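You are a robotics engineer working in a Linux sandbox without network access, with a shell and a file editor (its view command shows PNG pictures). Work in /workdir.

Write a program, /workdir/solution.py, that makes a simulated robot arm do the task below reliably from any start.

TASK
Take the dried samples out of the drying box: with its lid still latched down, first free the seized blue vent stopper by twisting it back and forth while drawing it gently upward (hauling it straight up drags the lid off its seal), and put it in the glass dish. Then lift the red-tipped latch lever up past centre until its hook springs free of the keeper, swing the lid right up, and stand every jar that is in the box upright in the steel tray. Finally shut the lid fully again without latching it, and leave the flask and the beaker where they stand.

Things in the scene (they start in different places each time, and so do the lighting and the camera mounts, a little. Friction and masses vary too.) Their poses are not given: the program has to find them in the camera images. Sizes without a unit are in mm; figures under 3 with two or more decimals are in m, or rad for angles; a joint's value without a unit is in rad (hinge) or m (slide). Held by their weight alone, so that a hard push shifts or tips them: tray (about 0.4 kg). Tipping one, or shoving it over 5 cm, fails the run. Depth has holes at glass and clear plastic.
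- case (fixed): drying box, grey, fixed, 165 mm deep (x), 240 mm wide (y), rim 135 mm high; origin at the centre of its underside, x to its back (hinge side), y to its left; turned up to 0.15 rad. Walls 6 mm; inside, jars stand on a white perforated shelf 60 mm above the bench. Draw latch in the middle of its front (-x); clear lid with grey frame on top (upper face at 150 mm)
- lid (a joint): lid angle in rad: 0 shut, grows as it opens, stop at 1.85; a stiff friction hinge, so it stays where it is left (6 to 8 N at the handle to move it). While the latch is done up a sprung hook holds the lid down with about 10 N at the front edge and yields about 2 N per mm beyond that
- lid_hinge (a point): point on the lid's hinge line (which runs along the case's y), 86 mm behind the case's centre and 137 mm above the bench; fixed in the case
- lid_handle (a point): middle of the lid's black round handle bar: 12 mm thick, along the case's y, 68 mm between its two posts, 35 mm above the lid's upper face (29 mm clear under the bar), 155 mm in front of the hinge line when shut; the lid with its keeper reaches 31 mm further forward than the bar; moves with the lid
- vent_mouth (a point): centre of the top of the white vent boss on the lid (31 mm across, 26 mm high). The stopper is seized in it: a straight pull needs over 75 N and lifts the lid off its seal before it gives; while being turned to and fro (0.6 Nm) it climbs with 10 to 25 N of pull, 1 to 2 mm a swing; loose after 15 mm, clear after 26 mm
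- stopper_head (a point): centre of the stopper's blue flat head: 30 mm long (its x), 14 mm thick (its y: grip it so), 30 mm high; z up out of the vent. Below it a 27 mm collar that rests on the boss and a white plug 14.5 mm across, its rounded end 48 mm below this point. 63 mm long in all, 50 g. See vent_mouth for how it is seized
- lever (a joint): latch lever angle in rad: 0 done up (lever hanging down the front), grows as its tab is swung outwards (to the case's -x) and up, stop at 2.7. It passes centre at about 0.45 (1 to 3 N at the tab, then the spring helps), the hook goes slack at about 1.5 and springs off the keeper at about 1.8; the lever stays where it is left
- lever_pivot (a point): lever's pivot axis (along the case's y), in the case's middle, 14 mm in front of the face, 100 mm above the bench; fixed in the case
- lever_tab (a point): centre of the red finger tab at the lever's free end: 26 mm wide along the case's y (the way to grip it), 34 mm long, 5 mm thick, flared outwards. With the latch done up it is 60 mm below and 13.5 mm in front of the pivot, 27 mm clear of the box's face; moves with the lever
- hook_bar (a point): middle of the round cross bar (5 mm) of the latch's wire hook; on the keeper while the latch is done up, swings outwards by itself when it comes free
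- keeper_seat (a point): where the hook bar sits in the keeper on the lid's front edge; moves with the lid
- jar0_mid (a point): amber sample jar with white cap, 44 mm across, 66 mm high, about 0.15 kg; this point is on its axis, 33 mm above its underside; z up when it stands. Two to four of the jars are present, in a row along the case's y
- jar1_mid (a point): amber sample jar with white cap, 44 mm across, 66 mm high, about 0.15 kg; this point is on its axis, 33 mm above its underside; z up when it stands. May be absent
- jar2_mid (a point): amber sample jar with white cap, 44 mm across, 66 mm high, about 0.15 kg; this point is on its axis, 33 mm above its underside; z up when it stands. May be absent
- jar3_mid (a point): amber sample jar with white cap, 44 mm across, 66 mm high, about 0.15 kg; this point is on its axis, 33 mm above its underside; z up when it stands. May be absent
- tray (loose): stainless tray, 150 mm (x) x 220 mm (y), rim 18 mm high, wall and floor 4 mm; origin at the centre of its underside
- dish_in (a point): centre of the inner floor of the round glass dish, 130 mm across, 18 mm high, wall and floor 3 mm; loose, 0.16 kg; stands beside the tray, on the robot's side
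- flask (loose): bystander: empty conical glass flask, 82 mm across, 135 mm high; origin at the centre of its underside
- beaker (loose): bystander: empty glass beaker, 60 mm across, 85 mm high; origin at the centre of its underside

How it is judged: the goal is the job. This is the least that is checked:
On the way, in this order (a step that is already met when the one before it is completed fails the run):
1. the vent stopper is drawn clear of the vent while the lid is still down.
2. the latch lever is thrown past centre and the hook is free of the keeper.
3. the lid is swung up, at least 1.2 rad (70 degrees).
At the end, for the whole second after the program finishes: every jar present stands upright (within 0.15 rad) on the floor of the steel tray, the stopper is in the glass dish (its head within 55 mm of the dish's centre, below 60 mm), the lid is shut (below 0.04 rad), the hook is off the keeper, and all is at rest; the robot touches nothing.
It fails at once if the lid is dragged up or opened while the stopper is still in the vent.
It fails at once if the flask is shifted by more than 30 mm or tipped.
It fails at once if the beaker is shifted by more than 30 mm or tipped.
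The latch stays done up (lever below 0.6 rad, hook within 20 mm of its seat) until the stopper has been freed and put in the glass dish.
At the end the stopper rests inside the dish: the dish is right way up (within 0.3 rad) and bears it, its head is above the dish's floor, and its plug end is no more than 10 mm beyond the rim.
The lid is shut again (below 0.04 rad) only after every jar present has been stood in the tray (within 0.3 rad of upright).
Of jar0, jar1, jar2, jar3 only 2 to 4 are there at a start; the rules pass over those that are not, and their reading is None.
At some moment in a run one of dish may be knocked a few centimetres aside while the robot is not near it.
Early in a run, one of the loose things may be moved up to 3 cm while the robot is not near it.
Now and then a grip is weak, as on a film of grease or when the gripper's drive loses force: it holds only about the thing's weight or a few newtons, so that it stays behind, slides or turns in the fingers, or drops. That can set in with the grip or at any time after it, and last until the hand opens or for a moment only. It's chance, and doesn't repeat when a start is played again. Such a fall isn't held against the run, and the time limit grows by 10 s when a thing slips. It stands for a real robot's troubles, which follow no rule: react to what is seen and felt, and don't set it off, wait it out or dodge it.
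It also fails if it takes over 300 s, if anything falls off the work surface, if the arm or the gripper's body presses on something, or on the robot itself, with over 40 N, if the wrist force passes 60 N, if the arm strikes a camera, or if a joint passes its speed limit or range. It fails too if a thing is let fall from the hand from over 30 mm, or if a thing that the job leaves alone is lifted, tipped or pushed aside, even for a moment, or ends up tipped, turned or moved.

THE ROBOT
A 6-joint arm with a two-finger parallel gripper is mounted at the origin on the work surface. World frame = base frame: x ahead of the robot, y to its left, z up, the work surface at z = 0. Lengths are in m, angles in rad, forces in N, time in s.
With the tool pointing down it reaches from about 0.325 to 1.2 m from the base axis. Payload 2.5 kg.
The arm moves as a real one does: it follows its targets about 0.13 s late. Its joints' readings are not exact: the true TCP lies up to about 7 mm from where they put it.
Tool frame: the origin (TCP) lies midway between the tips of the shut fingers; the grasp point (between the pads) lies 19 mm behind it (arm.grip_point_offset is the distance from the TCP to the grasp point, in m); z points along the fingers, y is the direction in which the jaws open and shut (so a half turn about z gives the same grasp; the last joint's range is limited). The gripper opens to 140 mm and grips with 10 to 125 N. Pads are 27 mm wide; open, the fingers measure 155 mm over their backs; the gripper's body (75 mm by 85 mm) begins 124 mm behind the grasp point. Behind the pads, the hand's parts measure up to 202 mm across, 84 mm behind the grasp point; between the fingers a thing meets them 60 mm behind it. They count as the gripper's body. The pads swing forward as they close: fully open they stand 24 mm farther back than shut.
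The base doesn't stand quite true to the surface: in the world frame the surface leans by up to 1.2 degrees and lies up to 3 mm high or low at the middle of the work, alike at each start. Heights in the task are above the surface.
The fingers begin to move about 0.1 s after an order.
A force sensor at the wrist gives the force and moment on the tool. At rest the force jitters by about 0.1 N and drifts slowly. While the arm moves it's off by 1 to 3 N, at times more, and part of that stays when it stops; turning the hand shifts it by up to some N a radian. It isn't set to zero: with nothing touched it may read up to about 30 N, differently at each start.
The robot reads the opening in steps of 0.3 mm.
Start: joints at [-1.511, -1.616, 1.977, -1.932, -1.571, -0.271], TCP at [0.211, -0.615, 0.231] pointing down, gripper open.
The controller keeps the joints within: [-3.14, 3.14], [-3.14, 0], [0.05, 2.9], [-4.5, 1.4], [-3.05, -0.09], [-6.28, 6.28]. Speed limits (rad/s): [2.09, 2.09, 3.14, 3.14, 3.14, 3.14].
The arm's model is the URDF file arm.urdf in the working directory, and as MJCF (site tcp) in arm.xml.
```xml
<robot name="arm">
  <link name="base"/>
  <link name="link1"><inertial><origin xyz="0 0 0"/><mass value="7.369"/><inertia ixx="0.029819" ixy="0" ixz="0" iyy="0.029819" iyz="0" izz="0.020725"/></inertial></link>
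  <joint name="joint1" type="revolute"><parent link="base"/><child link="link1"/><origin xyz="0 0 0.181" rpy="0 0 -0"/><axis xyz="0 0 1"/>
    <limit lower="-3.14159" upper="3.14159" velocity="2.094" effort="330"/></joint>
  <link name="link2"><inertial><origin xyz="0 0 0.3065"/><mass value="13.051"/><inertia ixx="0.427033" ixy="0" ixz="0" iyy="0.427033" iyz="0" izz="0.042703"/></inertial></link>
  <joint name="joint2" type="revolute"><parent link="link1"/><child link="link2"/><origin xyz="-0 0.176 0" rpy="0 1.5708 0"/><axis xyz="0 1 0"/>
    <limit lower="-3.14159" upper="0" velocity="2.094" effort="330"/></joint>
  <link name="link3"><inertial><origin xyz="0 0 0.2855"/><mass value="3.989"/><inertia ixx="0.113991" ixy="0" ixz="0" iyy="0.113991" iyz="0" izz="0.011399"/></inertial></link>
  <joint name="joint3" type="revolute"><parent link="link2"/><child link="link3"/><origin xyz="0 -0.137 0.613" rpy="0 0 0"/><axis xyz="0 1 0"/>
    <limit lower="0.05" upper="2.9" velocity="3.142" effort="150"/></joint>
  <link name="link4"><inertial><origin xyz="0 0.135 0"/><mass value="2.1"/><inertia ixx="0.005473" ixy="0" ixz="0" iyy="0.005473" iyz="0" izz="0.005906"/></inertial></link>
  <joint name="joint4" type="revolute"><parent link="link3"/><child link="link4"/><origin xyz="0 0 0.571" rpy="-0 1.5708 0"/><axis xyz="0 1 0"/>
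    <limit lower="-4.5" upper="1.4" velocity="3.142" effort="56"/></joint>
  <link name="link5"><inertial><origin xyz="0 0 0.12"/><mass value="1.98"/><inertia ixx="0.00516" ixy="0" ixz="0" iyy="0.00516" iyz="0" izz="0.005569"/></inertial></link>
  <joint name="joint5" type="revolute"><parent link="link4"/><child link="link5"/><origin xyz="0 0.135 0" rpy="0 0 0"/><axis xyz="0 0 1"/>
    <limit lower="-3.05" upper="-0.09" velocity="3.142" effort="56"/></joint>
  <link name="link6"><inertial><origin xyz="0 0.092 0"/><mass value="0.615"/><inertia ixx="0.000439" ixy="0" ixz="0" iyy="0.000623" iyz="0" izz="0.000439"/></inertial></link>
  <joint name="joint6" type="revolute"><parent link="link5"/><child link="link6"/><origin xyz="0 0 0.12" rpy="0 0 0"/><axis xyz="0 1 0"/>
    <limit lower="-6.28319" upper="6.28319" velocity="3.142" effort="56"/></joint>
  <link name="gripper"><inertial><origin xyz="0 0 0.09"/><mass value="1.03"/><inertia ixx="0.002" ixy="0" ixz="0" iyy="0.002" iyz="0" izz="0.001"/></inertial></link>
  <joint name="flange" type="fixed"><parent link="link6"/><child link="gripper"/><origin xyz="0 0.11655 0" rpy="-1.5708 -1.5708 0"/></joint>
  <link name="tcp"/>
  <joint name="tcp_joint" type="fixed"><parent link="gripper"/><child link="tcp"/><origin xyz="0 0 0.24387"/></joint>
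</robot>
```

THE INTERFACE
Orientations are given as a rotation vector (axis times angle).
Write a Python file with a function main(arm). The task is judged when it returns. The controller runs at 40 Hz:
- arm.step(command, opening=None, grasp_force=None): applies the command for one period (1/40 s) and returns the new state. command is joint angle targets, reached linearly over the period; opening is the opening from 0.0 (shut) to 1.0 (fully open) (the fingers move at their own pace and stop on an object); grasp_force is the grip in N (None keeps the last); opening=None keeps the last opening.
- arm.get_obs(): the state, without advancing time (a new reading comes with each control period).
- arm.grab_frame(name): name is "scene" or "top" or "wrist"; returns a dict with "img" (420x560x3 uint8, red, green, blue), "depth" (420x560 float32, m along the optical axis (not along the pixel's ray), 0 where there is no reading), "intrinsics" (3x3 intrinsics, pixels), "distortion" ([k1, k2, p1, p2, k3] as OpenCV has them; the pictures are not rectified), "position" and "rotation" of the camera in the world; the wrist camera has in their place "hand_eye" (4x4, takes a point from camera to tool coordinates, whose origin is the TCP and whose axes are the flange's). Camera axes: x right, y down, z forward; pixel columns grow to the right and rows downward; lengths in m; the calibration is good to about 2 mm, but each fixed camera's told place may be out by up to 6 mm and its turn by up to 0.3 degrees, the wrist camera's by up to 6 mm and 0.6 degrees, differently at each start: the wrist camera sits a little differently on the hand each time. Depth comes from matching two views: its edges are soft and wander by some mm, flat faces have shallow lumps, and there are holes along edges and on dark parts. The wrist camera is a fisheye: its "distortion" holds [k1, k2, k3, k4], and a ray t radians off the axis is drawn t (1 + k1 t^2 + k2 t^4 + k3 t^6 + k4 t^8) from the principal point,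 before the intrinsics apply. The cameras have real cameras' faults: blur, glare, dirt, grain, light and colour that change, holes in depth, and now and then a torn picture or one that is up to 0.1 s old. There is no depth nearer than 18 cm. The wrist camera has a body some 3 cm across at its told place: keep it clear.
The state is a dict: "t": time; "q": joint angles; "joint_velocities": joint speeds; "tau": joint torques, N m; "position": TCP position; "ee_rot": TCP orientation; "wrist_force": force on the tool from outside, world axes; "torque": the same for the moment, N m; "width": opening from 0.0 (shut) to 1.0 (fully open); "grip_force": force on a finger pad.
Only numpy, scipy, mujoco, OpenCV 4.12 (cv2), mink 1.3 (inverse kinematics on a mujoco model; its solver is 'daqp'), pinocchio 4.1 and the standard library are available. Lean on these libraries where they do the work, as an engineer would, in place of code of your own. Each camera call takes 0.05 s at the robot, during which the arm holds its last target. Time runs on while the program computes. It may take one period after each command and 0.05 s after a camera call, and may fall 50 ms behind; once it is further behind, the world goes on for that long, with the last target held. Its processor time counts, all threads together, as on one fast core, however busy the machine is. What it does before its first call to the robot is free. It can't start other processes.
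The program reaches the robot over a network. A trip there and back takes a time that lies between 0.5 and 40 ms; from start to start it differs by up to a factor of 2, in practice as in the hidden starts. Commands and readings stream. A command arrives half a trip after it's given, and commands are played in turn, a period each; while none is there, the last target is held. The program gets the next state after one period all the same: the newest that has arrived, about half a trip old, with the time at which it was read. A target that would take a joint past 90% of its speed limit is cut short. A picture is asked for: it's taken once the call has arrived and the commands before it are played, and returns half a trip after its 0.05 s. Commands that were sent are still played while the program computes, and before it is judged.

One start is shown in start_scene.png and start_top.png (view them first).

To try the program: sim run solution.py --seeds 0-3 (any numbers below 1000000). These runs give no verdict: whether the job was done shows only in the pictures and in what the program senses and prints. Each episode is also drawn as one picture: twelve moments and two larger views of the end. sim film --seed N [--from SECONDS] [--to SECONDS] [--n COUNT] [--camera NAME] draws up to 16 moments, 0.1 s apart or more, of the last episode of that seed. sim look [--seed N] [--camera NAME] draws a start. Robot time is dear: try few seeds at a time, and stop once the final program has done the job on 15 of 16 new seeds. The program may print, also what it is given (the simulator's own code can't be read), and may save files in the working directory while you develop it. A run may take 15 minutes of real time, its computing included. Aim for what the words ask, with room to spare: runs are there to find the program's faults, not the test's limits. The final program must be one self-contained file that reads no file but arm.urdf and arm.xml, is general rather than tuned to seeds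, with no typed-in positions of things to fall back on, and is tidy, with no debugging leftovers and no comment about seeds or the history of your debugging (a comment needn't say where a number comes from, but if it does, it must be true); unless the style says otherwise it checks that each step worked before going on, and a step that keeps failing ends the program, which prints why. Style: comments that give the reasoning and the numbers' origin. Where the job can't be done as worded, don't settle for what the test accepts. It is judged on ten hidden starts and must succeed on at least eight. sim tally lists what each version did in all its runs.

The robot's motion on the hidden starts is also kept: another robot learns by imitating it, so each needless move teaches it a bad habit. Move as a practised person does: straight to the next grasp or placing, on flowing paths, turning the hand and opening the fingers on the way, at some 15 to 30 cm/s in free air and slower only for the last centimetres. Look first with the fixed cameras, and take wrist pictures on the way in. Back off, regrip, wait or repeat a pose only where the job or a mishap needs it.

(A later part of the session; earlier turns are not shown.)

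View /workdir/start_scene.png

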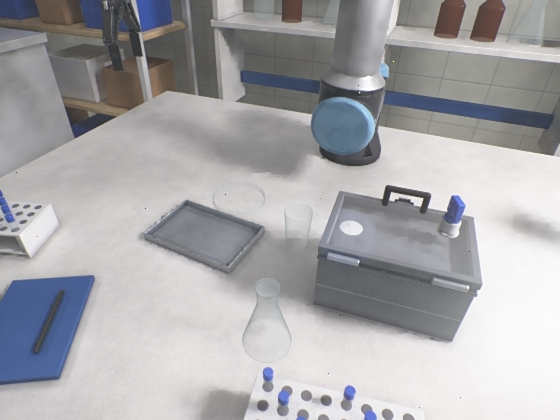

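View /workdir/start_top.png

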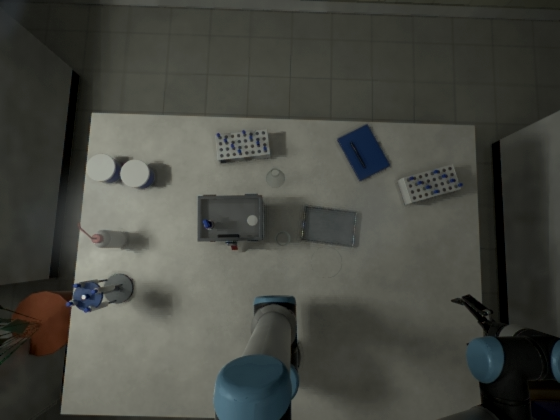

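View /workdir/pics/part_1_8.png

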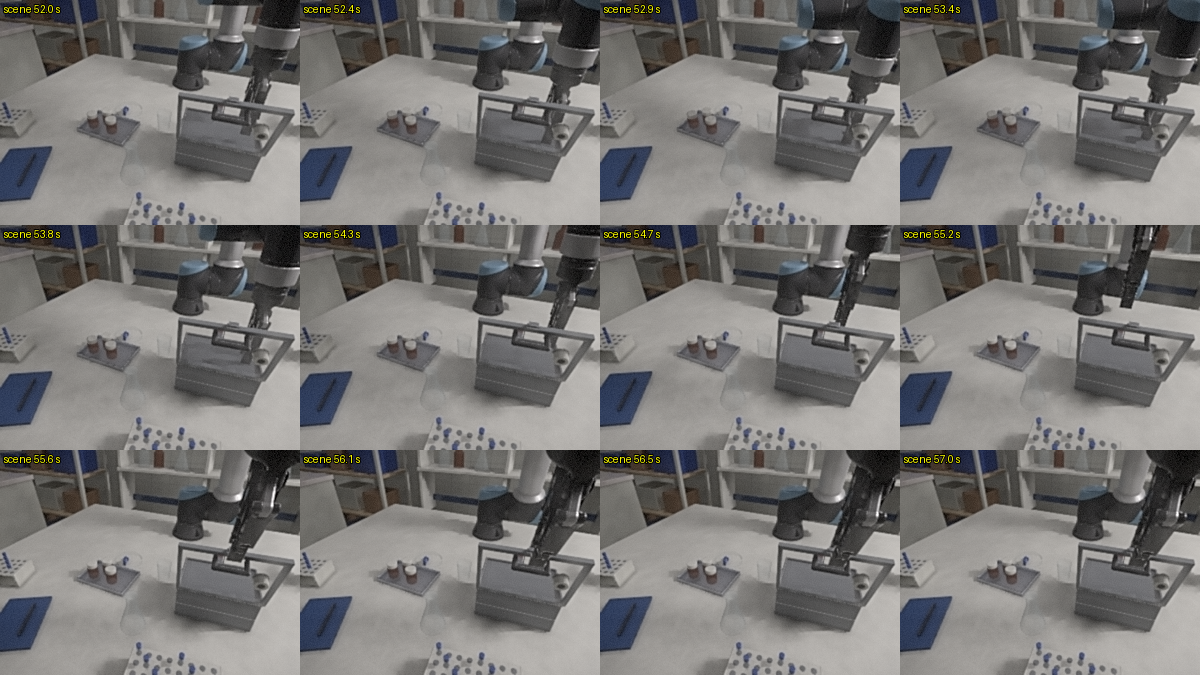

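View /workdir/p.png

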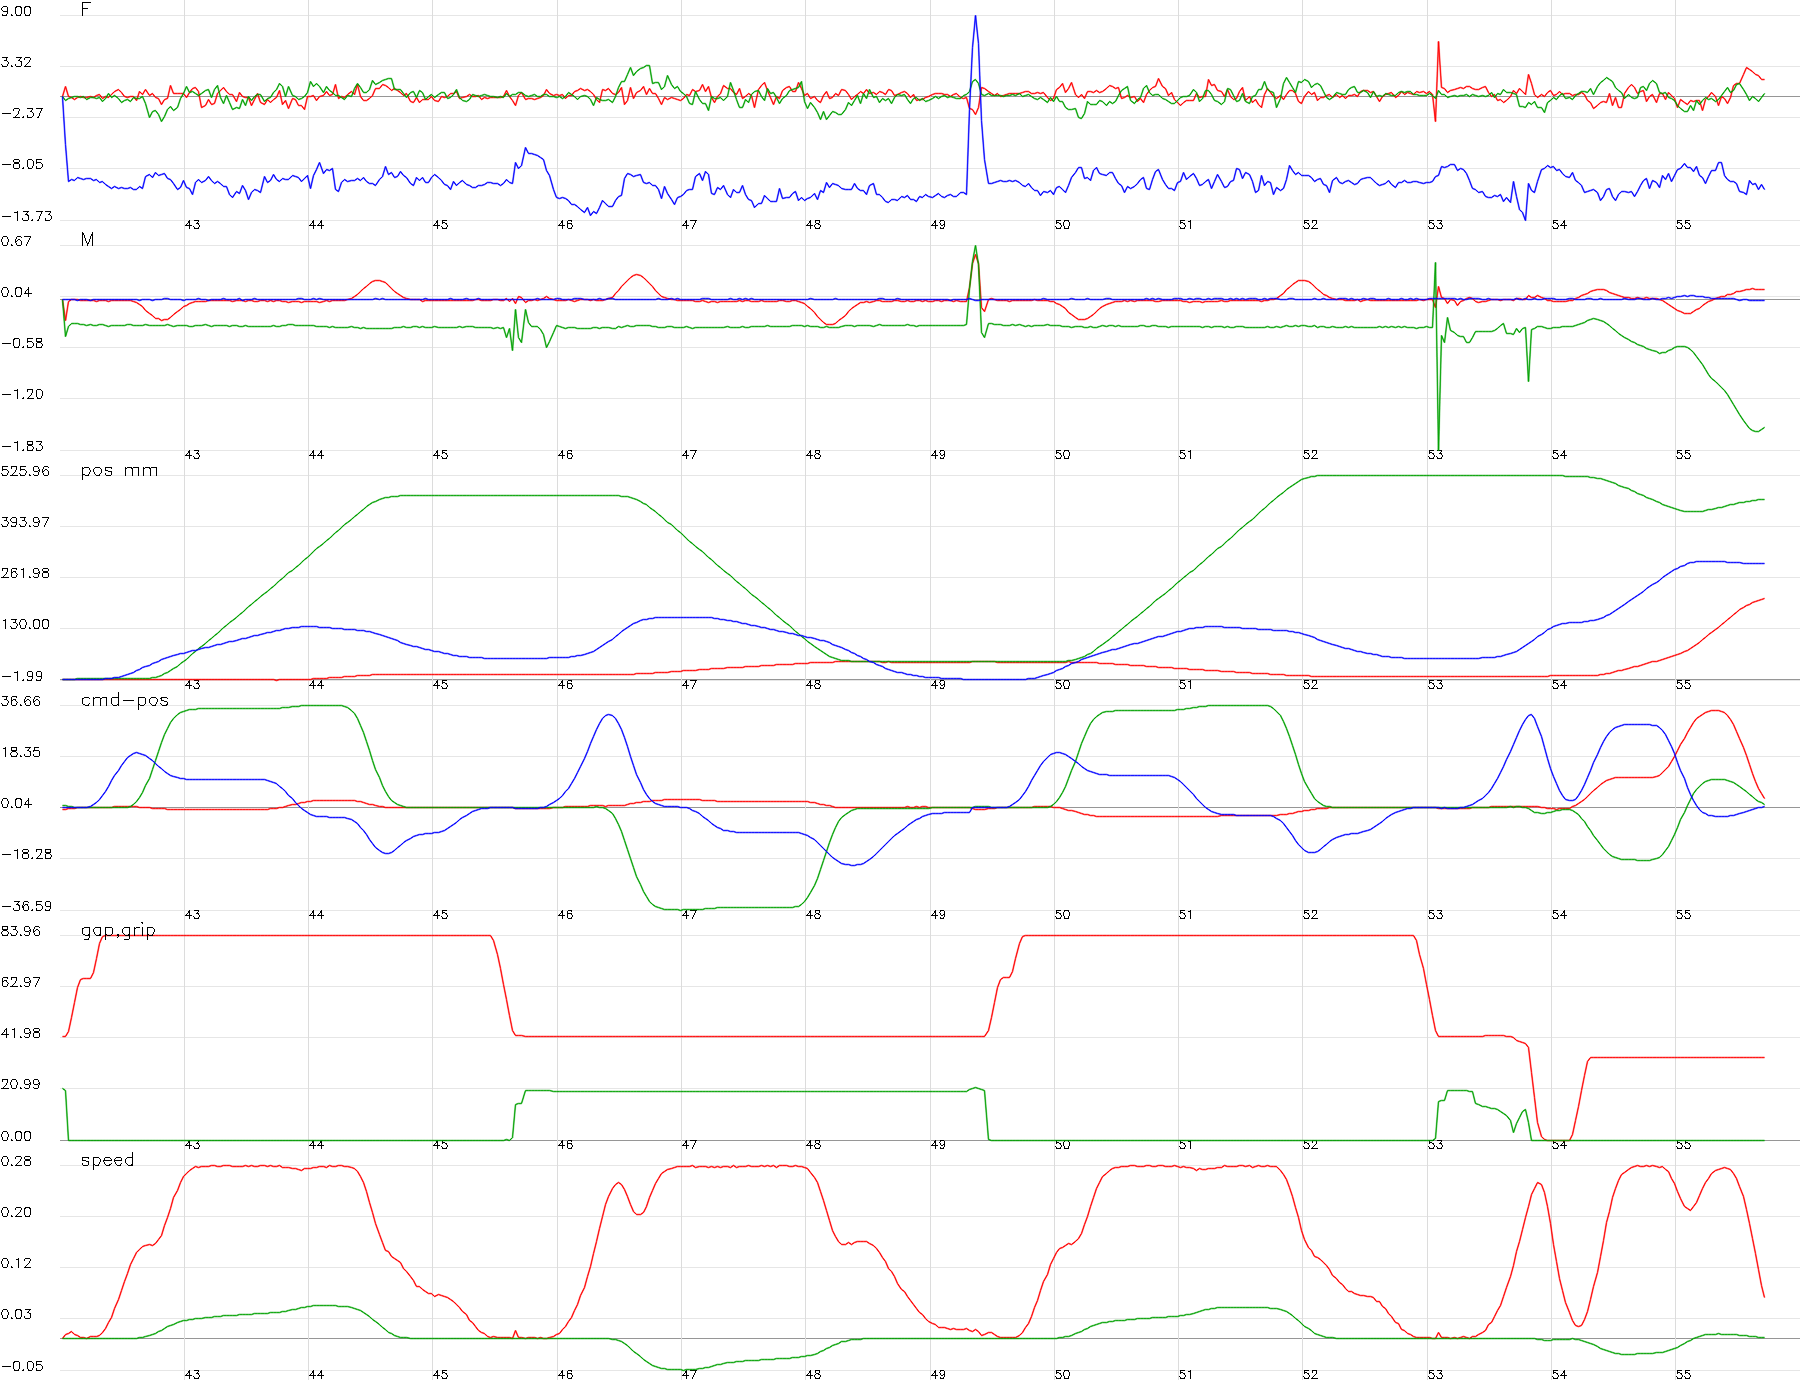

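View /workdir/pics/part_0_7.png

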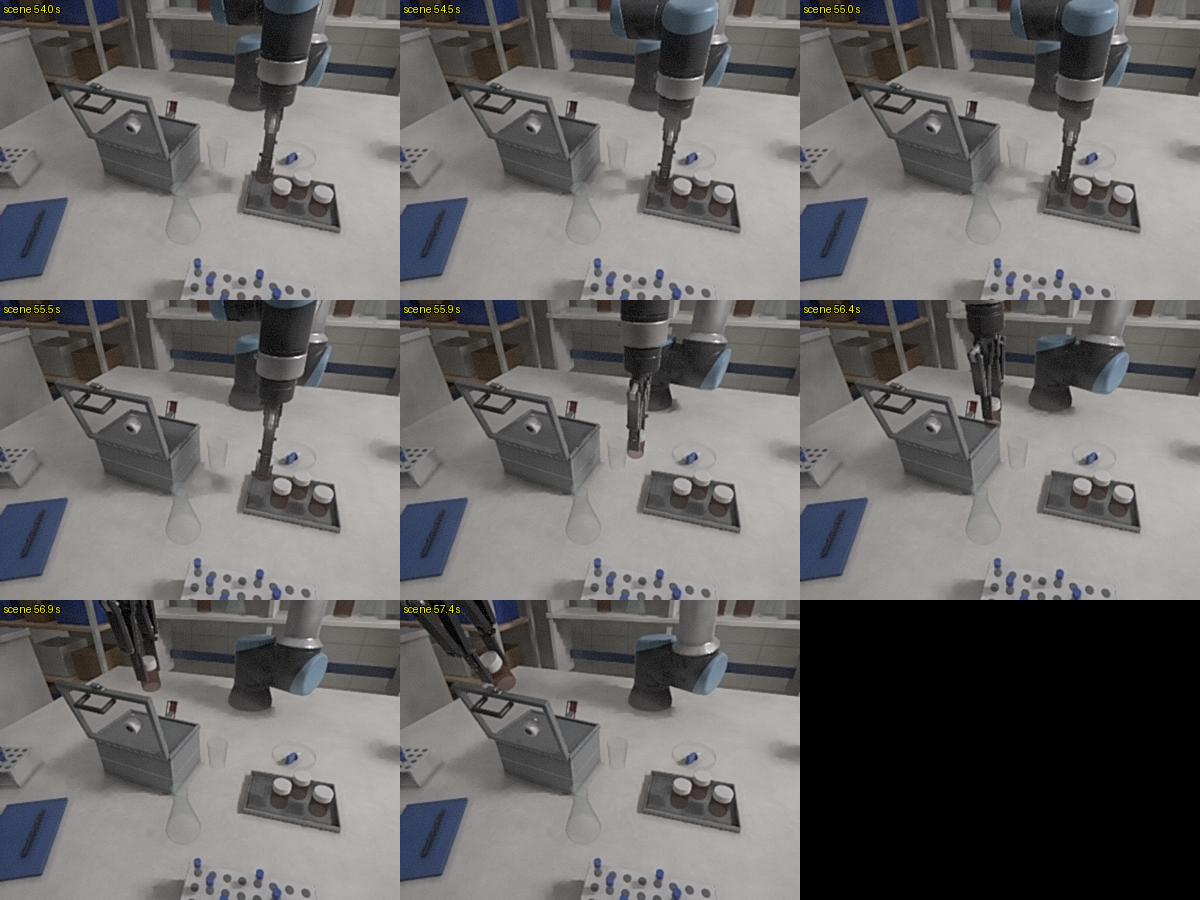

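```bash
cd /workdir; python - <<'E'
s=open('solution.py').read()
def rep(a,b,new):
    global s
    i=s.index(a); j=s.index(b,i); s=s[:i]+new+s[j:]

rep("    def path(self, legs):","    def yielding(",'''    def path(self, legs):
        """(target, leg) for each period. A 0.45 s window rounds the corners and the ends."""
        knots, times = [self.target], [0.0]
        for goal, speed, *_ in legs:
            d = goal - knots[-1]
            times.append(times[-1] + max(np.linalg.norm(d[:3]) / speed, abs(d[3]) / 1.8,
                                         np.linalg.norm(d[4:]) / 0.9, 1e-3))
            knots.append(goal)
        window = np.hanning(20)[1:-1] / np.hanning(20).sum()
        t = np.arange(2 - len(window), np.ceil(times[-1] / DT) + len(window)) * DT
        targets = [np.convolve(np.interp(t, times, k), window, "valid") for k in np.transpose(knots)]
        current = np.searchsorted(times[1:-1], np.convolve(t, window, "valid"))
        return zip(np.transpose(targets), (legs[i] for i in current))

    def move(self, *legs, grip=None, landing=None):
        """Follow legs of (pose, speed) or (pose, speed, finger gap), stopping if blocked.

        With a `landing` height, a push from beneath near it ends the move. A thing that has
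        slid in the fingers lands early, but up there only a firm push is believed, since the
        sensor is out by 3 N or more while the arm brakes.
        """
        for tick, (target, leg) in enumerate(self.path(legs)):
            self.step(target, leg[2] if len(leg) > 2 else None, grip)
            self.check_hold()
            above = np.inf if landing is None else self.tool()[2, 3] - landing
            if above < 0.036 and self.jolt[2] > (4 if above < 0.008 else 9):
                self.freeze()
                return
            if tick > self.forces.maxlen and np.linalg.norm(self.jolt) > 14:
                away = 0.001 * unit(self.jolt)
                self.step(shifted(matrix_pose(self.tool(), target[3]), away))
                raise Mishap("the hand met something in its way")

''')
s=s.replace("CREEP), floor=goal[2] + 0.03)","CREEP), landing=goal[2])")
s=s.replace("FAST, NEAR, SLOW, CREEP = 0.28, 0.16, 0.07, 0.015","FAST, NEAR, SLOW, CREEP = 0.28, 0.16, 0.07, 0.012")
s=s.replace("(shifted(goal, 0.005 * UP), SLOW)","(shifted(goal, 0.0045 * UP), SLOW)")
s=s.replace("""        The hand yields across its way, so small errors in the hinge's place do no harm.
        Returns the offset that it has yielded by.\"\"\"""","""        The hand yields across its way, so small errors in the hinge's place do no harm.\"\"\"""")
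s=s.replace('''                raise Mishap("it resists too much")
        return give
''','''                raise Mishap("it resists too much")

    def press(self, way, force, reach):
        """Creep along a direction, yielding across it, until that takes the given force."""
        for _ in range(round(reach / CREEP / DT)):
            along = self.force @ way
            if along < -force:
                break
            self.step(shifted(self.target, CREEP * DT * way + self.yielding(self.force - along * way)))
        self.freeze()
''')

rep("class Job:","def main(arm)",'''class Job:
    def __init__(self, arm):
        self.arm, self.hand = arm, None
        self.lenses, self.mounts = {}, {}
        self.case = self.tray = self.dish = self.vent = None
        self.side = 0               # +1 if the case is to the left of the tray, else -1
        self.lid = self.lid_zero = 0.0
        self.glassware = []         # (xy, radius, height) of the flask and the beaker
        self.standing, self.lying = [], []      # jars outside the case
        self.jars_out = 0           # jars brought to the tray so far
        self.jars_known = 2         # how many there are at least
        self.case_in_doubt = False  # whether a jar may be in the case, away from its place

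    def run(self):
        head = self.survey()
        self.stow_stopper(head, self.to_latch)
        self.retry("undo the latch", self.throw_lever)
        self.retry("open the lid", self.open_lid)
        self.empty_case()
        self.retry("shut the lid", self.shut_lid)
        self.say(f"done: {self.jars_out} jars in the tray, stopper in the dish, lid shut")

    def say(self, text):
        print(f"{self.hand.obs['t']:.1f} s: {text}")

    def retry(self, what, step):
        for _ in range(TRIES):
            try:
                return step()
            except Mishap as mishap:
                self.say(f"trying to {what}: {mishap}")
        raise Failure(f"could not {what} in {TRIES} tries")

    # ------------------------------------------------------------------ looking

    def look(self, name):
        if name != "wrist":
            return View(self.arm.grab_frame(name), self.lenses[name], self.mounts[name])
        self.hand.wait(0.125)       # the arm trails its target, and a picture may be 0.1 s old
        frame = self.arm.grab_frame(name)
        self.hand.obs = self.arm.get_obs()
        return View(frame, self.lenses[name], self.hand.tool() @ self.mounts[name])

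    def see(self, what, name, finder, view=None):
        """Apply the finder to a picture, and to fresh ones if that was spoiled."""
        for _ in range(3):
            found = finder(view or self.look(name))
            if found is not None:
                return found
            view = None
        raise Mishap(f"the {name} camera does not show {what}")

    def look_down_on(self, spot, yaw=0.0, gap=0.1):
        """A wrist picture from straight above a spot; the camera is 70 mm off the fingers."""
        goal = pose(np.r_[spot[:2], 0] - 0.07 * heading(yaw), yaw)
        goal[:2] *= max(1.0, 0.34 / np.hypot(*goal[:2]))    # no nearer than the arm reaches
        self.travel(at_height(goal, self.safe_height(goal, goal)), gap=gap)
        return self.look("wrist")

    def search(self, finder, near):
        """Look for a fallen thing with the fixed cameras, then from above with the wrist's."""
        def views():
            yield self.look("scene")
            yield self.look("top")
            yield self.look_down_on([near[0] - 0.12, near[1]])
            yield self.look_down_on(near, np.pi / 2)
            yield self.look_down_on(near, -np.pi / 2)

        return next((found for found in map(finder, views()) if found is not None), None)

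    def survey(self):
        """Find everything with the fixed cameras, then go and look at the stopper's head."""
        planes, views = [], {}
        for name in ("top", "scene"):
            frame = self.arm.grab_frame(name)
            lens = self.lenses[name] = Lens(frame)
            told = transform(turn(frame["rotation"]), frame["position"])
            planes.append(fit_bench(View(frame, lens, told)))
            self.mounts[name] = np.linalg.inv(bench_frame(planes[-1])) @ told
            views[name] = View(frame, lens, self.mounts[name])
        self.hand = Hand(self.arm, bench_frame(np.mean(planes, axis=0)))
        for _ in range(TRIES):
            frame = self.arm.grab_frame("wrist")
            self.lenses["wrist"] = Lens(frame)
            self.mounts["wrist"] = calibrate_wrist(frame, self.lenses["wrist"])
            if self.mounts["wrist"] is not None:
                break
        else:
            raise Failure("the wrist camera does not show the fingertips")
        scene = views["scene"]
        from_top = self.see("the case", "top", find_case, views["top"])
        from_scene = self.see("the case", "scene", lambda v: find_case(v, from_top), scene)
        self.case = np.r_[from_scene[:3], 0.0]
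        self.tray = self.see("the tray", "scene", lambda v: find_tray(v, 0.0), scene)
        self.dish = self.see("the dish", "scene", lambda v: find_dish(v, 0.0), scene)
        self.side = np.sign(self.case[1] - self.tray[1])
        spot = self.see("the stopper", "scene",
                        lambda v: find_stopper(v, self.case, self.case), scene).mean(0)

        # From above the stopper the wrist camera sees the whole lid. Its fit says where the
        # case is for the hand, and the fixed cameras are shifted to agree with it.
        self.hand.move((pose([*spot[:2], 0.27], self.case[2]), FAST, 0.05))
        wrist = self.look("wrist")
        self.case = self.see("the lid", "wrist", lambda v: find_case(v, from_scene), wrist)
        for name, seen in (("top", from_top), ("scene", from_scene)):
            shift = np.r_[self.case[:2] - seen[:2], self.case[3]]
            self.mounts[name] = transform(position=shift) @ self.mounts[name]
        scene = View(scene.frame, scene.lens, self.mounts["scene"])
        self.lid_zero = self.see("the lid", "scene", lambda v: lid_angle(v, self.to_case), scene)
        head = self.see("the stopper", "wrist", lambda v: find_head(v, self.case, spot), wrist)
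        self.vent = np.r_[head[:2], self.case[3] + VENT_Z]
        return head

    def see_lid(self, view=None):
        angle = self.see("the lid", "scene", lambda v: lid_angle(v, self.to_case), view)
        self.lid = max(angle - self.lid_zero, 0.0)
        return self.lid

    def see_dish(self, view):
        """Follow the dish, which may have been knocked aside. False if it does not show."""
        dish = find_dish(view, self.case[3], self.dish)
        if dish is not None:
            self.dish = dish
        return dish is not None

    def see_tray(self, view):
        tray = find_tray(view, self.case[3], self.tray)
        if tray is not None:
            self.tray = tray
        return tray

    def see_glassware(self):
        cells = map_cells()
        views = [self.look("scene"), self.look("top")]
        free = box_distance(cells, self.case, CASE_HALF) > 0.02
        self.glassware = []
        for wall, radius, height in ((FLASK_WALL, 0.041, 0.135), (BEAKER_WALL, 0.030, 0.085)):
            score = sum(glass_score(view, wall, self.case[3], cells) for view in views)
            xy = peak(score * free, cells)[1]
            self.glassware.append((xy, radius, height))
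            free &= plan_distance(cells, xy) > 0.07

    # ------------------------------------------------------------------ room to move

    @property
    def from_case(self):
        return transform(turn(self.case[2] * UP), self.case[[0, 1, 3]])

    @property
    def to_case(self):
        return np.linalg.inv(self.from_case)

    def case_pose(self, position, yaw=0.0, lean=0.0):
        """A pose given in the case's frame; a positive lean tips the wrist to its back."""
        return pose(apply(self.from_case, position), self.case[2] + yaw,
                    lean * heading(self.case[2]))

    def in_tray(self, xy):
        return box_distance(xy, self.tray, TRAY_RIM) < -0.014

    def floor_at(self, xy):
        in_dish = plan_distance(xy, self.dish) < DISH_WALL[0][1]
        return self.case[3] + (TRAY_FLOOR if self.in_tray(xy) else DISH_FLOOR * in_dish)

    def clearance(self, points):
        """Least distance from the points to the things on the bench."""
        p = apply(self.to_case, points)
        lid = (p - HINGE) @ turn([0, self.lid, 0])
        blocks = [(p, (0, 0, 0.0675), (0.0825, 0.12, 0.0675)),              # case
                  (p, (-0.125, 0, 0.095), (0.045, 0.02, 0.075)),            # latch, up or down
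                  (lid, (-0.087, 0, 0.0055), (0.087, 0.122, 0.0075)),       # lid
                  (lid, (-0.155, 0, 0.033), (0.006, 0.046, 0.021))]         # handle
        distances = [(np.abs(q - centre) - half).max(-1) for q, centre, half in blocks]
        jars = [(xy, JAR_RADIUS, JAR_HEIGHT + TRAY_FLOOR) for xy in self.standing]
        jars += [(middle, 0.036, 2 * JAR_RADIUS + TRAY_FLOOR) for middle, _ in self.lying]
        upright = [(plan_distance(points, xy) - r, height) for xy, r, height in self.glassware + jars]
        upright += [(np.abs(box_distance(points, self.tray, TRAY_RIM)) - 0.002, 0.018),
                    (np.abs(plan_distance(points, self.dish) - DISH_WALL[0][1]) - 0.002, 0.018)]
        distances += [np.maximum(across, p[..., 2] - height) for across, height in upright]
        return np.min(distances)

    def hand_clearance(self, p, gap):
        """Clearance of the hand at a pose, and on its way there from above."""
        tool = pose_matrix(p)
        points = apply(tool, hand_points(gap))
        wrist = apply(tool, -0.36 * UP)     # to stay off the base and the scene camera
        if not 0.29 < np.hypot(*wrist[:2]) < 0.9 or points[:, 2].min() < self.floor_at(p) + 0.001:
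            return -1.0
        drawn = points - 0.05 * tool[:3, 2]
        return self.clearance(np.array([points, drawn, drawn + 0.06 * UP, drawn + 0.12 * UP]))

    def safe_height(self, start, goal):
        """A height at which the hand, with a thing in it, clears everything on a straight way."""
        way = apply(self.to_case, np.linspace(start[:3], goal[:3], 20))
        near_lid = box_distance(way, (0.08, 0, 0), (0.11, 0.125)).min() < 0.1
        return self.case[3] + (0.37 if self.lid > 0.1 and near_lid else 0.25)

    def way_over(self, goal):
        """Legs that go up, across and down to a pose."""
        here = self.hand.target
        z = max(self.safe_height(here, goal), goal[2])
        rise = [(at_height(here, z), FAST)] if here[2] < z - 0.01 else []
        return rise + [(at_height(goal, z), FAST), (goal, FAST)]

    def travel(self, goal, *legs, gap):
        *way, across, down = self.way_over(goal)
        self.hand.move(*way, (*across, gap), down, *legs)

    def back_off(self, gap):
        self.hand.release(gap)
        self.hand.move((backed(self.hand.target, 0.06), NEAR))

    # ------------------------------------------------------------------ the stopper

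    def stow_stopper(self, head, leave):
        """Get the stopper into the dish. `head` is its pose if it is known to be in the vent,
        and `leave` takes the hand on to the next step, from where the result is checked."""
        hand, near = self.hand, self.dish

        def try_once():
            nonlocal head, near
            try:
                if head is None and not hand.holding:
                    head = self.fetch_stopper(near)
                upright = head is not None
                if upright:
                    grasp, head = head, None
                    self.draw_stopper(grasp)
                if hand.holding:
                    self.lay_stopper(upright)
            except Mishap:
                near = hand.target[:2]
                raise
            near = self.dish
            leave()
            if not any(self.stopper_in_dish(self.look(name)) for name in ("scene", "top")):
                raise Mishap("it is not seen in the dish")

        self.retry("put the stopper in the dish", try_once)

    def draw_stopper(self, head):
        """Twist the stopper loose under a gentle pull, and keep hold of it."""
        hand = self.hand
        # Tips 24 mm down the 30 mm head: a long hold that stays clear of the collar.
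        grasp = pose(head[:3] - 0.024 * UP, nearest_angle(head[3], self.case[2], np.pi))
        seated = self.vent[2] + 0.015
        try:
            hand.move((shifted(grasp, 0.035 * UP), NEAR, 0.05), (grasp, SLOW))
            if not hand.pinch(0.007, 0.018, 90, anchored=True):
                raise Mishap("the fingers missed the stopper's head")
            self.twist(max(seated + 0.019, grasp[2] + 0.004))
            # Had the head slid in the fingers, it would still be seized and a lift would
            # drag the lid along, so its own climb is checked: it is loose after 15 mm.
            view = self.look("scene")
            climb = self.see("the stopper", "scene", lambda v: collar_height(v, self.vent), view)
            if climb < 0.016 or hand.target[2] - seated - climb > 0.010:
                raise Slip("the stopper lags behind the fingers")
        except Mishap:
            self.back_off(0.05)
            raise
        self.see_dish(view)

    def twist(self, height):
        """Turn to and fro, 0.35 rad each way, pulling with 17 N until the TCP is at a height.
        That is mid-way in the 10 to 25 N that make it climb, and too little to lift the lid."""
        hand, centre, swing = self.hand, self.hand.target.copy(), round(0.6 / DT)
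        for tick in range(round(25 / DT)):
            pull = 17 * smoothstep((height + 0.004 - centre[2]) / 0.002)
            centre[:3] += hand.yielding(hand.force * [0.75, 0.75, 1] + pull * UP)
            target = centre.copy()
            target[3] += 0.35 * np.sin(np.pi * tick / swing) * smoothstep(2 * tick / swing)
            hand.step(target)
            hand.check_hold()
            if np.linalg.norm(hand.force) > 40:
                hand.freeze()
                raise Mishap("the stopper binds")
            if centre[2] > height and tick % swing == swing // 2:
                return
        raise Mishap("the stopper does not climb")

    def lay_stopper(self, upright):
        """Carry the stopper to the dish, look again in case that was knocked, and lay it in."""
        hand, here = self.hand, self.hand.target

        def goal():
            floor = np.r_[self.dish, self.case[3] + DISH_FLOOR]
            if not upright:
                return pose(floor + 0.005 * UP, here[3], here[4:])
            # Leaning 0.6 rad, it goes down on its round end (radius 7 mm, 32 mm beyond the
            # TCP) short of the centre, and can only sink back across the middle of the dish.
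            ahead = heading(self.case[2])
            return backed(pose(floor + 0.007 * UP - 0.022 * ahead, self.case[2], 0.6 * ahead), 0.032)

        hover = shifted(goal(), 0.05 * UP)
        lifted = at_height(here, max(self.safe_height(here, hover), here[2] + 0.02))
        past = at_height(lifted + 0.6 * (hover - lifted), lifted[2] - 0.025)
        hand.move((shifted(here, 0.018 * UP), SLOW), (lifted, NEAR), (past, FAST), (hover, FAST),
                  grip=LIGHT_GRIP)
        if not self.see_dish(self.look("wrist")):
            self.see_dish(self.look("scene"))
        hand.set_down([], goal(), spare=0.008 if upright else 0.002)
        hand.release(max(0.05, hand.gap + 0.02))

    def lies_in_dish(self, stopper):
        centre = stopper.mean(0)
        return plan_distance(centre, self.dish) < 0.046 and centre[2] < self.case[3] + 0.04

    def stopper_in_dish(self, view):
        """True or False if the picture shows the stopper, else None."""
        self.see_dish(view)
        stopper = find_stopper(view, self.case, self.dish)
        return None if stopper is None else self.lies_in_dish(stopper)

    def fetch_stopper(self, near):
        """Find the stopper again. If it stands in the vent, return its head's pose; if it
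        lies anywhere but in the dish, pick it up."""
        found = self.search(lambda v: find_stopper(v, self.case, near), near)
        if found is None:
            raise Failure("the stopper is nowhere to be seen")
        spot = found.mean(0)
        if plan_distance(spot, self.vent) < 0.02 and spot[2] > self.vent[2]:
            self.hand.move((pose(spot + 0.07 * UP, self.case[2]), NEAR, 0.05))
            return self.see("the stopper", "wrist", lambda v: find_head(v, self.case, spot))
        view = self.look_down_on(spot)
        found = self.see("the stopper", "wrist", lambda v: find_stopper(v, self.case, spot), view)
        self.see_dish(view)
        if self.lies_in_dish(found):
            return None
        self.see_glassware()
        centre, yaw, _ = footprint(found)
        floor = self.case[3] + LID_Z if found[:, 2].mean() > LID_Z else self.floor_at(centre)
        options = []
        for across, gap in ((0, 0.05), (np.pi / 2, 0.1)):   # over its width, else its length
            for lean in (0, 0.3, -0.3, 0.6, -0.6):
                options.append((pose([*centre, floor + 0.004 + 0.014 * abs(lean)],
                                     nearest_angle(yaw + across, 0, np.pi),
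                                     lean * heading(yaw + across)), gap))
        grasp, gap = max(options, key=lambda option: min(self.hand_clearance(*option), 0.004))
        try:
            self.travel(backed(grasp, 0.05), (grasp, SLOW), gap=gap)
            if not self.hand.pinch(0.007, 0.07, LIGHT_GRIP):
                raise Mishap("the fingers missed the stopper")
        except Mishap:
            self.back_off(gap)
            raise
        return None

    # ------------------------------------------------------------------ the latch

    def to_latch(self):
        """From the dish over the beaker's height to where the wrist camera sees lid and tab."""
        rise = backed(self.hand.target, 0.04)
        corner = self.case_pose([-0.165, -self.side * 0.08, 0.14], lean=-0.3)
        high = pose([corner[0], 0.75 * rise[1] + 0.25 * corner[1], max(corner[2], rise[2])], corner[3])
        self.hand.move((rise, NEAR), (high, FAST, 0.055), (corner, FAST),
                       (self.case_pose([-0.15, 0, 0.10], lean=-0.4), NEAR))

    def lever_pose(self, angle):
        # Leaning away keeps the hand's body off the lid; the tab turns between the pads.
        tab = PIVOT + turn([0, angle, 0]) @ PIVOT_TO_TAB
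        return backed(self.case_pose(tab, lean=-0.4 + 0.2 * angle / LEVER_UP), -0.012)

    def throw_lever(self):
        hand = self.hand
        view = self.look("wrist")
        self.case = self.see("the lid", "wrist", lambda v: find_case(v, self.case), view)
        angle = self.see("the red tab", "wrist", lambda v: lever_angle(v, self.to_case), view)
        if angle > 1.95:
            return
        angle = angle if angle > 0.15 else 0.0
        try:
            grasp = self.lever_pose(angle)
            hand.move((backed(grasp, 0.03), NEAR, 0.055), (grasp, SLOW))
            if not hand.pinch(0.018, 0.04, 15, anchored=True):
                raise Mishap("the fingers missed the tab")
            hand.swing(self.lever_pose, angle, LEVER_UP, speed=1.7)
            hand.release(0.06)      # wide enough to let the hook, 36 mm across, pass between
            if self.see("the red tab", "wrist", lambda v: lever_angle(v, self.to_case)) < 1.95:
                raise Slip("the lever lags behind the fingers")
        except Mishap:
            self.back_off(0.06)
            raise

    # ------------------------------------------------------------------ the lid

    @staticmethod
    def handle_lean(angle):
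        """The hand turns with the lid while it lifts, and stays near upright once it pushes."""
        return -0.3 + 0.75 * np.tanh(angle / 0.75)

    def handle_pose(self, angle, depth):
        """Jaws across the bar, their tips `depth` beyond it; the camera faces from the tray."""
        bar = HINGE + turn([0, angle, 0]) @ HINGE_TO_BAR
        return backed(self.case_pose(bar, self.side * np.pi / 2, self.handle_lean(angle)), -depth)

    def take_handle(self, legs, depth):
        """Grip the bar; returns how far from its expected place the fingers found it."""
        grasp = self.handle_pose(self.lid, depth)
        self.hand.move(*legs, (backed(grasp, 0.03), NEAR), (grasp, SLOW))
        if not self.hand.pinch(0.006, 0.018, 25, anchored=True):
            raise Mishap("the fingers missed the handle")
        return self.hand.target[:3] - grasp[:3]

    def open_lid(self):
        hand, start = self.hand, self.lid

        def grip_pose(angle):
            # The bar rolls towards the tips as far as it turns against the pads.
            turned = angle - start - self.handle_lean(angle) + self.handle_lean(start)
            return shifted(self.handle_pose(angle, 0.021 - BAR_RADIUS * turned), offset)

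        above = self.handle_pose(start, -0.04)
        legs = [(above, FAST, HANDLE_GAP)]
        if abs(hand.target[3] - above[3]) > 0.5:    # at the latch: rise past the hook, then turn
            legs.insert(0, (backed(hand.target, max(above[2] - hand.target[2] - 0.01, 0)), NEAR))
        try:
            offset = self.take_handle(legs, 0.021)
            hand.swing(grip_pose, start, LID_OPEN, speed=1.05)
            hand.release(HANDLE_GAP)
            view = self.look("scene")
            if self.see_lid(view) < LID_OPEN - 0.15:
                raise Slip("the lid lags behind the fingers")
        except Mishap:
            self.back_off(HANDLE_GAP)
            self.see_lid()
            raise
        self.see("the tray", "scene", self.see_tray, view)

    def over_lid(self):
        """Just above and in front of the open lid's top edge, which is 0.32 high."""
        return self.case_pose([0.06, 0, 0.35], self.side * np.pi / 2, 0.2)

    def to_handle(self):
        above = self.handle_pose(self.lid, -0.065)
        if plan_distance(self.hand.target, above) > 0.05:
            self.hand.move(*self.way_out(), (self.over_lid(), FAST, HANDLE_GAP), (above, FAST))

    def shut_lid(self):
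        hand = self.hand
        self.to_handle()
        if self.lid > LID_OPEN - 0.15:
            self.check_tray_and_dish()
        start = self.lid
        try:
            offset = self.take_handle([], 0.016)
            hand.swing(lambda angle: shifted(self.handle_pose(angle, 0.016), offset),
                       start, min(0.035, start), speed=1.05)
            # The last millimetres go by feel, until the rim resists more than the hinge's 8 N.
            way = self.handle_pose(0, 0)[:3] - self.handle_pose(0.01, 0)[:3]
            hand.press(unit(way), 13, 0.016)
        finally:
            self.back_off(HANDLE_GAP)
            self.see_lid()
        if self.lid > 0.025:
            raise Mishap(f"it still stands open by {self.lid:.2f} rad")

    def check_tray_and_dish(self):
        """The lid is only shut once the rest is seen to be in order."""
        view = self.look("scene")
        jars = find_standing_jars(view, self.case, map_cells(self.tray, 0.16))
        if sum(map(self.in_tray, jars)) < self.jars_out:
            self.tidy_jars(self.tray, self.jars_out)
            if self.jars_out < self.jars_known:
                raise Failure("a jar is missing from the tray")
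            self.to_handle()
        if self.stopper_in_dish(view) is False:
            self.stow_stopper(None, self.to_handle)

    # ------------------------------------------------------------------ the jars

    def jar_pose(self, xy, z):
        """Jaws across the row, where there is room for the fingers."""
        return self.case_pose([*xy, z], self.side * np.pi / 2)

    def way_out(self):
        """Legs that take the hand from wherever it last worked to above the case."""
        here = self.hand.target
        inside, gate = apply(self.to_case, here[:3]), self.jar_pose([0, -self.side * 0.15], 0.175)
        if abs(here[3] - gate[3]) < 0.5 and np.linalg.norm(here[4:]) < 0.1 and abs(inside[0]) < 0.1:
            if abs(inside[1]) < CASE_HALF[1]:
                return [(at_height(here, max(here[2], self.case[3] + RIM_Z + 0.025)), FAST)]
            return [(shifted(here, 0.055 * UP), NEAR), (gate, FAST)]
        return [(backed(here, 0.06), NEAR), *self.way_over(at_height(gate, 0.25))]

    def empty_case(self):
        """Take the jars out, nearest to the tray first so that none passes over another.

        The cameras show the inside of the case as a flat grey sheet level with the caps,
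        which hides most jars although the fingers pass through it. So each of the row's
        four places is felt with a pinch, aimed at the cap where one shows.
        """
        hand = self.hand
        places = [np.array([0, self.side * JAR_PITCH * k]) for k in (-1.5, -0.5, 0.5, 1.5)]
        hand.move((backed(hand.target, 0.085), NEAR), (self.over_lid(), FAST),
                  (self.jar_pose(places[0], 0.175), FAST, JAR_GAP))
        for cap in find_caps_in_case(self.look("wrist"), self.case):
            cap = apply(self.to_case, np.r_[cap, 0])[:2]
            places = [cap if plan_distance(cap, p) < 0.025 else p for p in places]
        for place in places:
            self.take_jar(place, deep=False)
        # A jar that fell back in may lie anywhere: feel along the shelf, wider and closer.
        if self.case_in_doubt or self.jars_out < self.jars_known:
            for y in self.side * np.linspace(-0.085, 0.085, 7):
                self.take_jar((0, y), deep=True)
        if self.jars_out < self.jars_known:
            raise Failure("a jar can be neither seen on the bench nor felt in the case")

    def feel(self, place, deep):
        """Bring the open fingers to a place in the case and pinch. True if they hold a jar.

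        The tips go half-way down a standing jar, or, if `deep`, below the axis of a lying one.
        The pads give, so a jar of 44 mm reads 42.
        """
        hand = self.hand
        z, gap, widths = (0.012, 0.11, (0.034, 0.08)) if deep else (0.032, JAR_GAP, (0.040, 0.047))
        grasp, above = self.jar_pose(place, SHELF_Z + z), self.jar_pose(place, RIM_Z + 0.025)
        try:
            if not deep and np.linalg.norm(hand.target[:3] - grasp[:3]) < 0.062:
                hand.release(gap)       # at an empty place next door: slide on along the row
                hand.move((grasp, NEAR))
            else:
                hand.move(*self.way_out(), (above, FAST, gap),
                          (self.jar_pose(place, SHELF_Z + JAR_HEIGHT), NEAR), (grasp, SLOW))
        except Mishap as mishap:
            self.say(f"reaching into the case: {mishap}")
            hand.move((shifted(hand.target, 0.06 * UP), NEAR))
            self.case_in_doubt = True
            return False
        if hand.pinch(0.034, widths[1], LIGHT_GRIP) and hand.gap > widths[0]:
            return True
        if hand.obs["grip_force"] > 3:
            self.case_in_doubt = True
            hand.release(gap)
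        return False

    def take_jar(self, place, deep):
        hand = self.hand
        if not self.feel(place, deep):
            return
        self.jars_known = max(self.jars_known, self.jars_out + 1)
        for _ in range(TRIES):
            grasp = hand.target
            try:
                self.carry_jar(deep)
                break
            except Slip as slip:
                self.say(f"carrying a jar: {slip}")
            lost = hand.target
            if not (plan_distance(lost, grasp) < 0.02 and self.feel(place, deep)):
                return self.tidy_jars(lost, self.jars_out + 1)
        else:
            raise Failure(f"a jar slipped out of the fingers {TRIES} times")
        self.jars_out += 1
        if deep:                        # it was set down as it was found, perhaps on its side
            hand.move((shifted(hand.target, 0.08 * UP), NEAR))
            self.tidy_jars(hand.target, self.jars_out)

    def carry_jar(self, deep):
        """Lift the jar over the wall and set it down in the tray as it stood on the shelf."""
        here = self.hand.target
        hold = here[2] - self.case[3] - SHELF_Z
        # 38 mm over the rim, more than the jar can slide without leaving the fingers.
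        wall = self.jar_pose([0, -self.side * (CASE_HALF[1] + 0.025)], RIM_Z + hold + 0.038)
        self.put_in_tray(
            lambda floor: [pose(floor + hold * UP, self.tray[2] + self.side * np.pi / 2)],
            0.04 if deep else JAR_RADIUS,
            lambda above: [(shifted(here, 0.015 * UP), SLOW), (at_height(here, wall[2]), FAST),
                           (wall, FAST), (above, FAST)])

    def put_in_tray(self, poses_at, radius, way_to):
        """Set the held jar down at a free place. `poses_at` gives the hand poses that would
        do so at a point of the floor, and `way_to` the legs to a pose above that."""
        hand = self.hand
        for _ in range(TRIES):
            floor, goal = self.free_place(poses_at, radius)
            try:
                hand.set_down(way_to(shifted(goal, 0.095 * UP)), goal)
            except Slip:
                raise
            except Mishap as mishap:
                self.say(f"setting a jar down: {mishap}")
                hand.move((shifted(hand.target, 0.04 * UP), NEAR))
                self.see_tray(self.look("scene"))
                self.standing.append(floor[:2])     # that place counts as taken
                way_to = self.way_over
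            else:
                hand.release(hand.gap + 0.024)
                self.standing.append(floor[:2])
                return
        raise Failure("a jar cannot be set down in the tray")

    def free_place(self, poses_at, radius):
        """The first place in the tray, and hand pose there, with 7 mm of room; else the best.

        The first four places zigzag from the far end, 64 mm apart and 15 mm or more from the
        walls. The others are for when a fallen jar has spoiled that order.
        """
        places = [(0.022 * (-1) ** k, self.side * (0.046 * k - 0.069)) for k in range(4)]
        places += product((0, 0.036, -0.036), self.side * np.linspace(-0.072, 0.072, 9))
        from_tray = transform(turn(self.tray[2] * UP), [*self.tray[:2], self.case[3] + TRAY_FLOOR])
        best, most = None, JAR_RADIUS - radius
        for floor in apply(from_tray, np.c_[places, np.zeros(len(places))]):
            around = min([-box_distance(floor, self.tray, TRAY_RIM) - 0.002]
                         + [plan_distance(floor, xy) - JAR_RADIUS for xy in self.standing]
                         + [plan_distance(floor, middle) - 0.036 for middle, _ in self.lying]) - radius
            for p in poses_at(floor) if around > most else []:
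                room = min(around, self.hand_clearance(p, 0.068))
                if room > 0.007:
                    return floor, p
                if room > most:
                    best, most = (floor, p), room
        if best is None:
            raise Failure("there is no room left in the tray")
        return best

    # ------------------------------------------------------------------ fallen jars

    def note_jars(self, view):
        """Add the jars in a picture to those known; returns the strays as (middle, cap's way)."""
        seen = find_standing_jars(view, self.case, map_cells())
        self.standing = seen + [xy for xy in self.standing
                                if all(plan_distance(xy, other) > 0.03 for other in seen)]
        self.lying = find_lying_jars(view, self.case, self.standing)
        return self.lying + [(xy, UP) for xy in seen if not self.in_tray(xy)]

    def tidy_jars(self, near, expected):
        """Stand every jar that is outside the case in the tray, hoping for `expected` there."""
        def tally():
            return sum(map(self.in_tray, self.standing))

        def finder(view):
            strays = self.note_jars(view)
            return [] if tally() >= expected else strays or None

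        def nearest(strays, spot):
            return min(strays, key=lambda jar: plan_distance(jar[0], spot), default=None)

        for _ in range(2 * TRIES):
            try:
                self.back_off(max(self.hand.gap, 0.04))
                self.see_tray(self.look("scene"))
                self.standing = []
                strays = self.search(finder, near)
                if not strays:
                    self.jars_out = tally()
                    self.case_in_doubt |= self.jars_out < expected
                    return
                near = nearest(strays, near)[0]
                self.see_glassware()
                jar = nearest(self.note_jars(self.look_down_on(near)), near)
                if jar is None or plan_distance(jar[0], near) > 0.02:
                    raise Mishap("it is no longer where it was seen")
                self.stand_jar(*jar)
            except Mishap as mishap:
                self.say(f"picking up a fallen jar: {mishap}")
        raise Failure("a fallen jar cannot be stood in the tray")

    def stand_jar(self, middle, axis):
        """Pick up a stray jar and stand it in the tray.

        A lying one is taken with the fingers slanting from its cap end, so that they slant
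        as much the other way once it is upright. Where there is no room for that, it is
        taken as best it can be and laid in the tray, to be stood up from there.
        """
        hand, lying = self.hand, axis[2] < 0.5
        self.lying = [jar for jar in self.lying if plan_distance(jar[0], middle) > 0.001]
        self.standing = [xy for xy in self.standing if plan_distance(xy, middle) > 0.001]
        x = UP if lying else heading(0)
        jar = transform(np.column_stack([x, np.cross(axis, x), axis]),
                        [*middle[:2], self.floor_at(middle) + (JAR_RADIUS if lying else JAR_HEIGHT / 2)])
        slants = (0.8, 0.95, 0.65, 1.3, 1.57, 1.9) if lying else (0, 0.4, 0.7)
        spins = (0, 0.25, -0.25) if lying else np.arange(12) * np.pi / 6
        options = []
        for slant, spin, flip in product(slants, spins, (0, np.pi)):
            # In the jar's frame: tips 6 mm past its middle, at `slant` to its axis.
            grip = transform(turn(spin * UP) @ turn([0, slant, 0])) @ pose_matrix(pose(-0.006 * UP, flip))
            room = self.hand_clearance(matrix_pose(jar @ grip, 0), 0.07)
            options.append((min(room, 0.008), slant, grip))
        room, slant, grip = max(options, key=lambda option: option[0])
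        if room < 0:
            raise Failure("there is no room for the fingers around a fallen jar")
        grasp = matrix_pose(jar @ grip, 0)
        self.travel(backed(grasp, 0.05), (grasp, SLOW), gap=0.07)
        if not hand.pinch(0.034, 0.05, 2 * LIGHT_GRIP):
            raise Mishap("the fingers missed it")

        def poses_at(floor):
            rest = (transform(position=JAR_HEIGHT / 2 * UP) if slant < 1
                    else transform(jar[:3, :3], JAR_RADIUS * UP))
            poses = [matrix_pose(transform(turn(spin * UP), floor) @ rest @ grip, 0)
                     for spin in np.arange(12) * np.pi / 6]
            return sorted(poses, key=lambda p: np.linalg.norm((p - grasp)[3:]))

        self.put_in_tray(poses_at, JAR_RADIUS if slant < 1 else 0.04, self.way_over)


''')
s=s.replace("return np.r_[centre, np.percentile(p[:, 2], 70)], yaw","return np.r_[centre, np.percentile(p[:, 2], 70), yaw]")
s=s.replace('"""Centre of the top of the upright stopper\'s head, and the yaw of its length."""','"""(x, y, z) of the top of the upright stopper\'s head, and the yaw of its length."""')
s=s.replace("CASE_HALF = np","HANDLE_GAP = 0.034  # leaves the inner finger clear of the lid, 35 mm from the bar\nJAR_GAP = 0.084     # jars stand up to 9 mm off the row's line, as measured\n\nCASE_HALF = np",1).replace("feels 60 N\n\nHANDLE","feels 60 N\nHANDLE")
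open('solution.py','w').write(s)
E
dev/go.sh 6-9
```

```text
seed 6: ran (60.48 s, 0.5 s of it while the program computed)
  {'wrist_N': 25.21, 'joint_speed': 0.58}
  printed:
    58.8 s: done: 3 jars in the tray, stopper in the dish, lid shut
seed 7: ran (67.71 s, 0.59 s of it while the program computed)
  {'wrist_N': 40.65, 'joint_speed': 0.61}
  printed:
    63.0 s: trying to shut the lid: it still stands open by 0.03 rad
    66.0 s: done: 4 jars in the tray, stopper in the dish, lid shut
seed 8: ran (67.78 s, 0.57 s of it while the program computed)
  {'wrist_N': 22.57, 'joint_speed': 0.57}
  printed:
    66.0 s: done: 4 jars in the tray, stopper in the dish, lid shut
seed 9: ran (64.17 s, 0.54 s of it while the program computed)
  {'wrist_N': 32.13, 'joint_speed': 0.61}
  printed:
    62.4 s: done: 4 jars in the tray, stopper in the dish, lid shut
4 run
seed 9 drawn, picture: /workdir/pics/film_22_9.png
```

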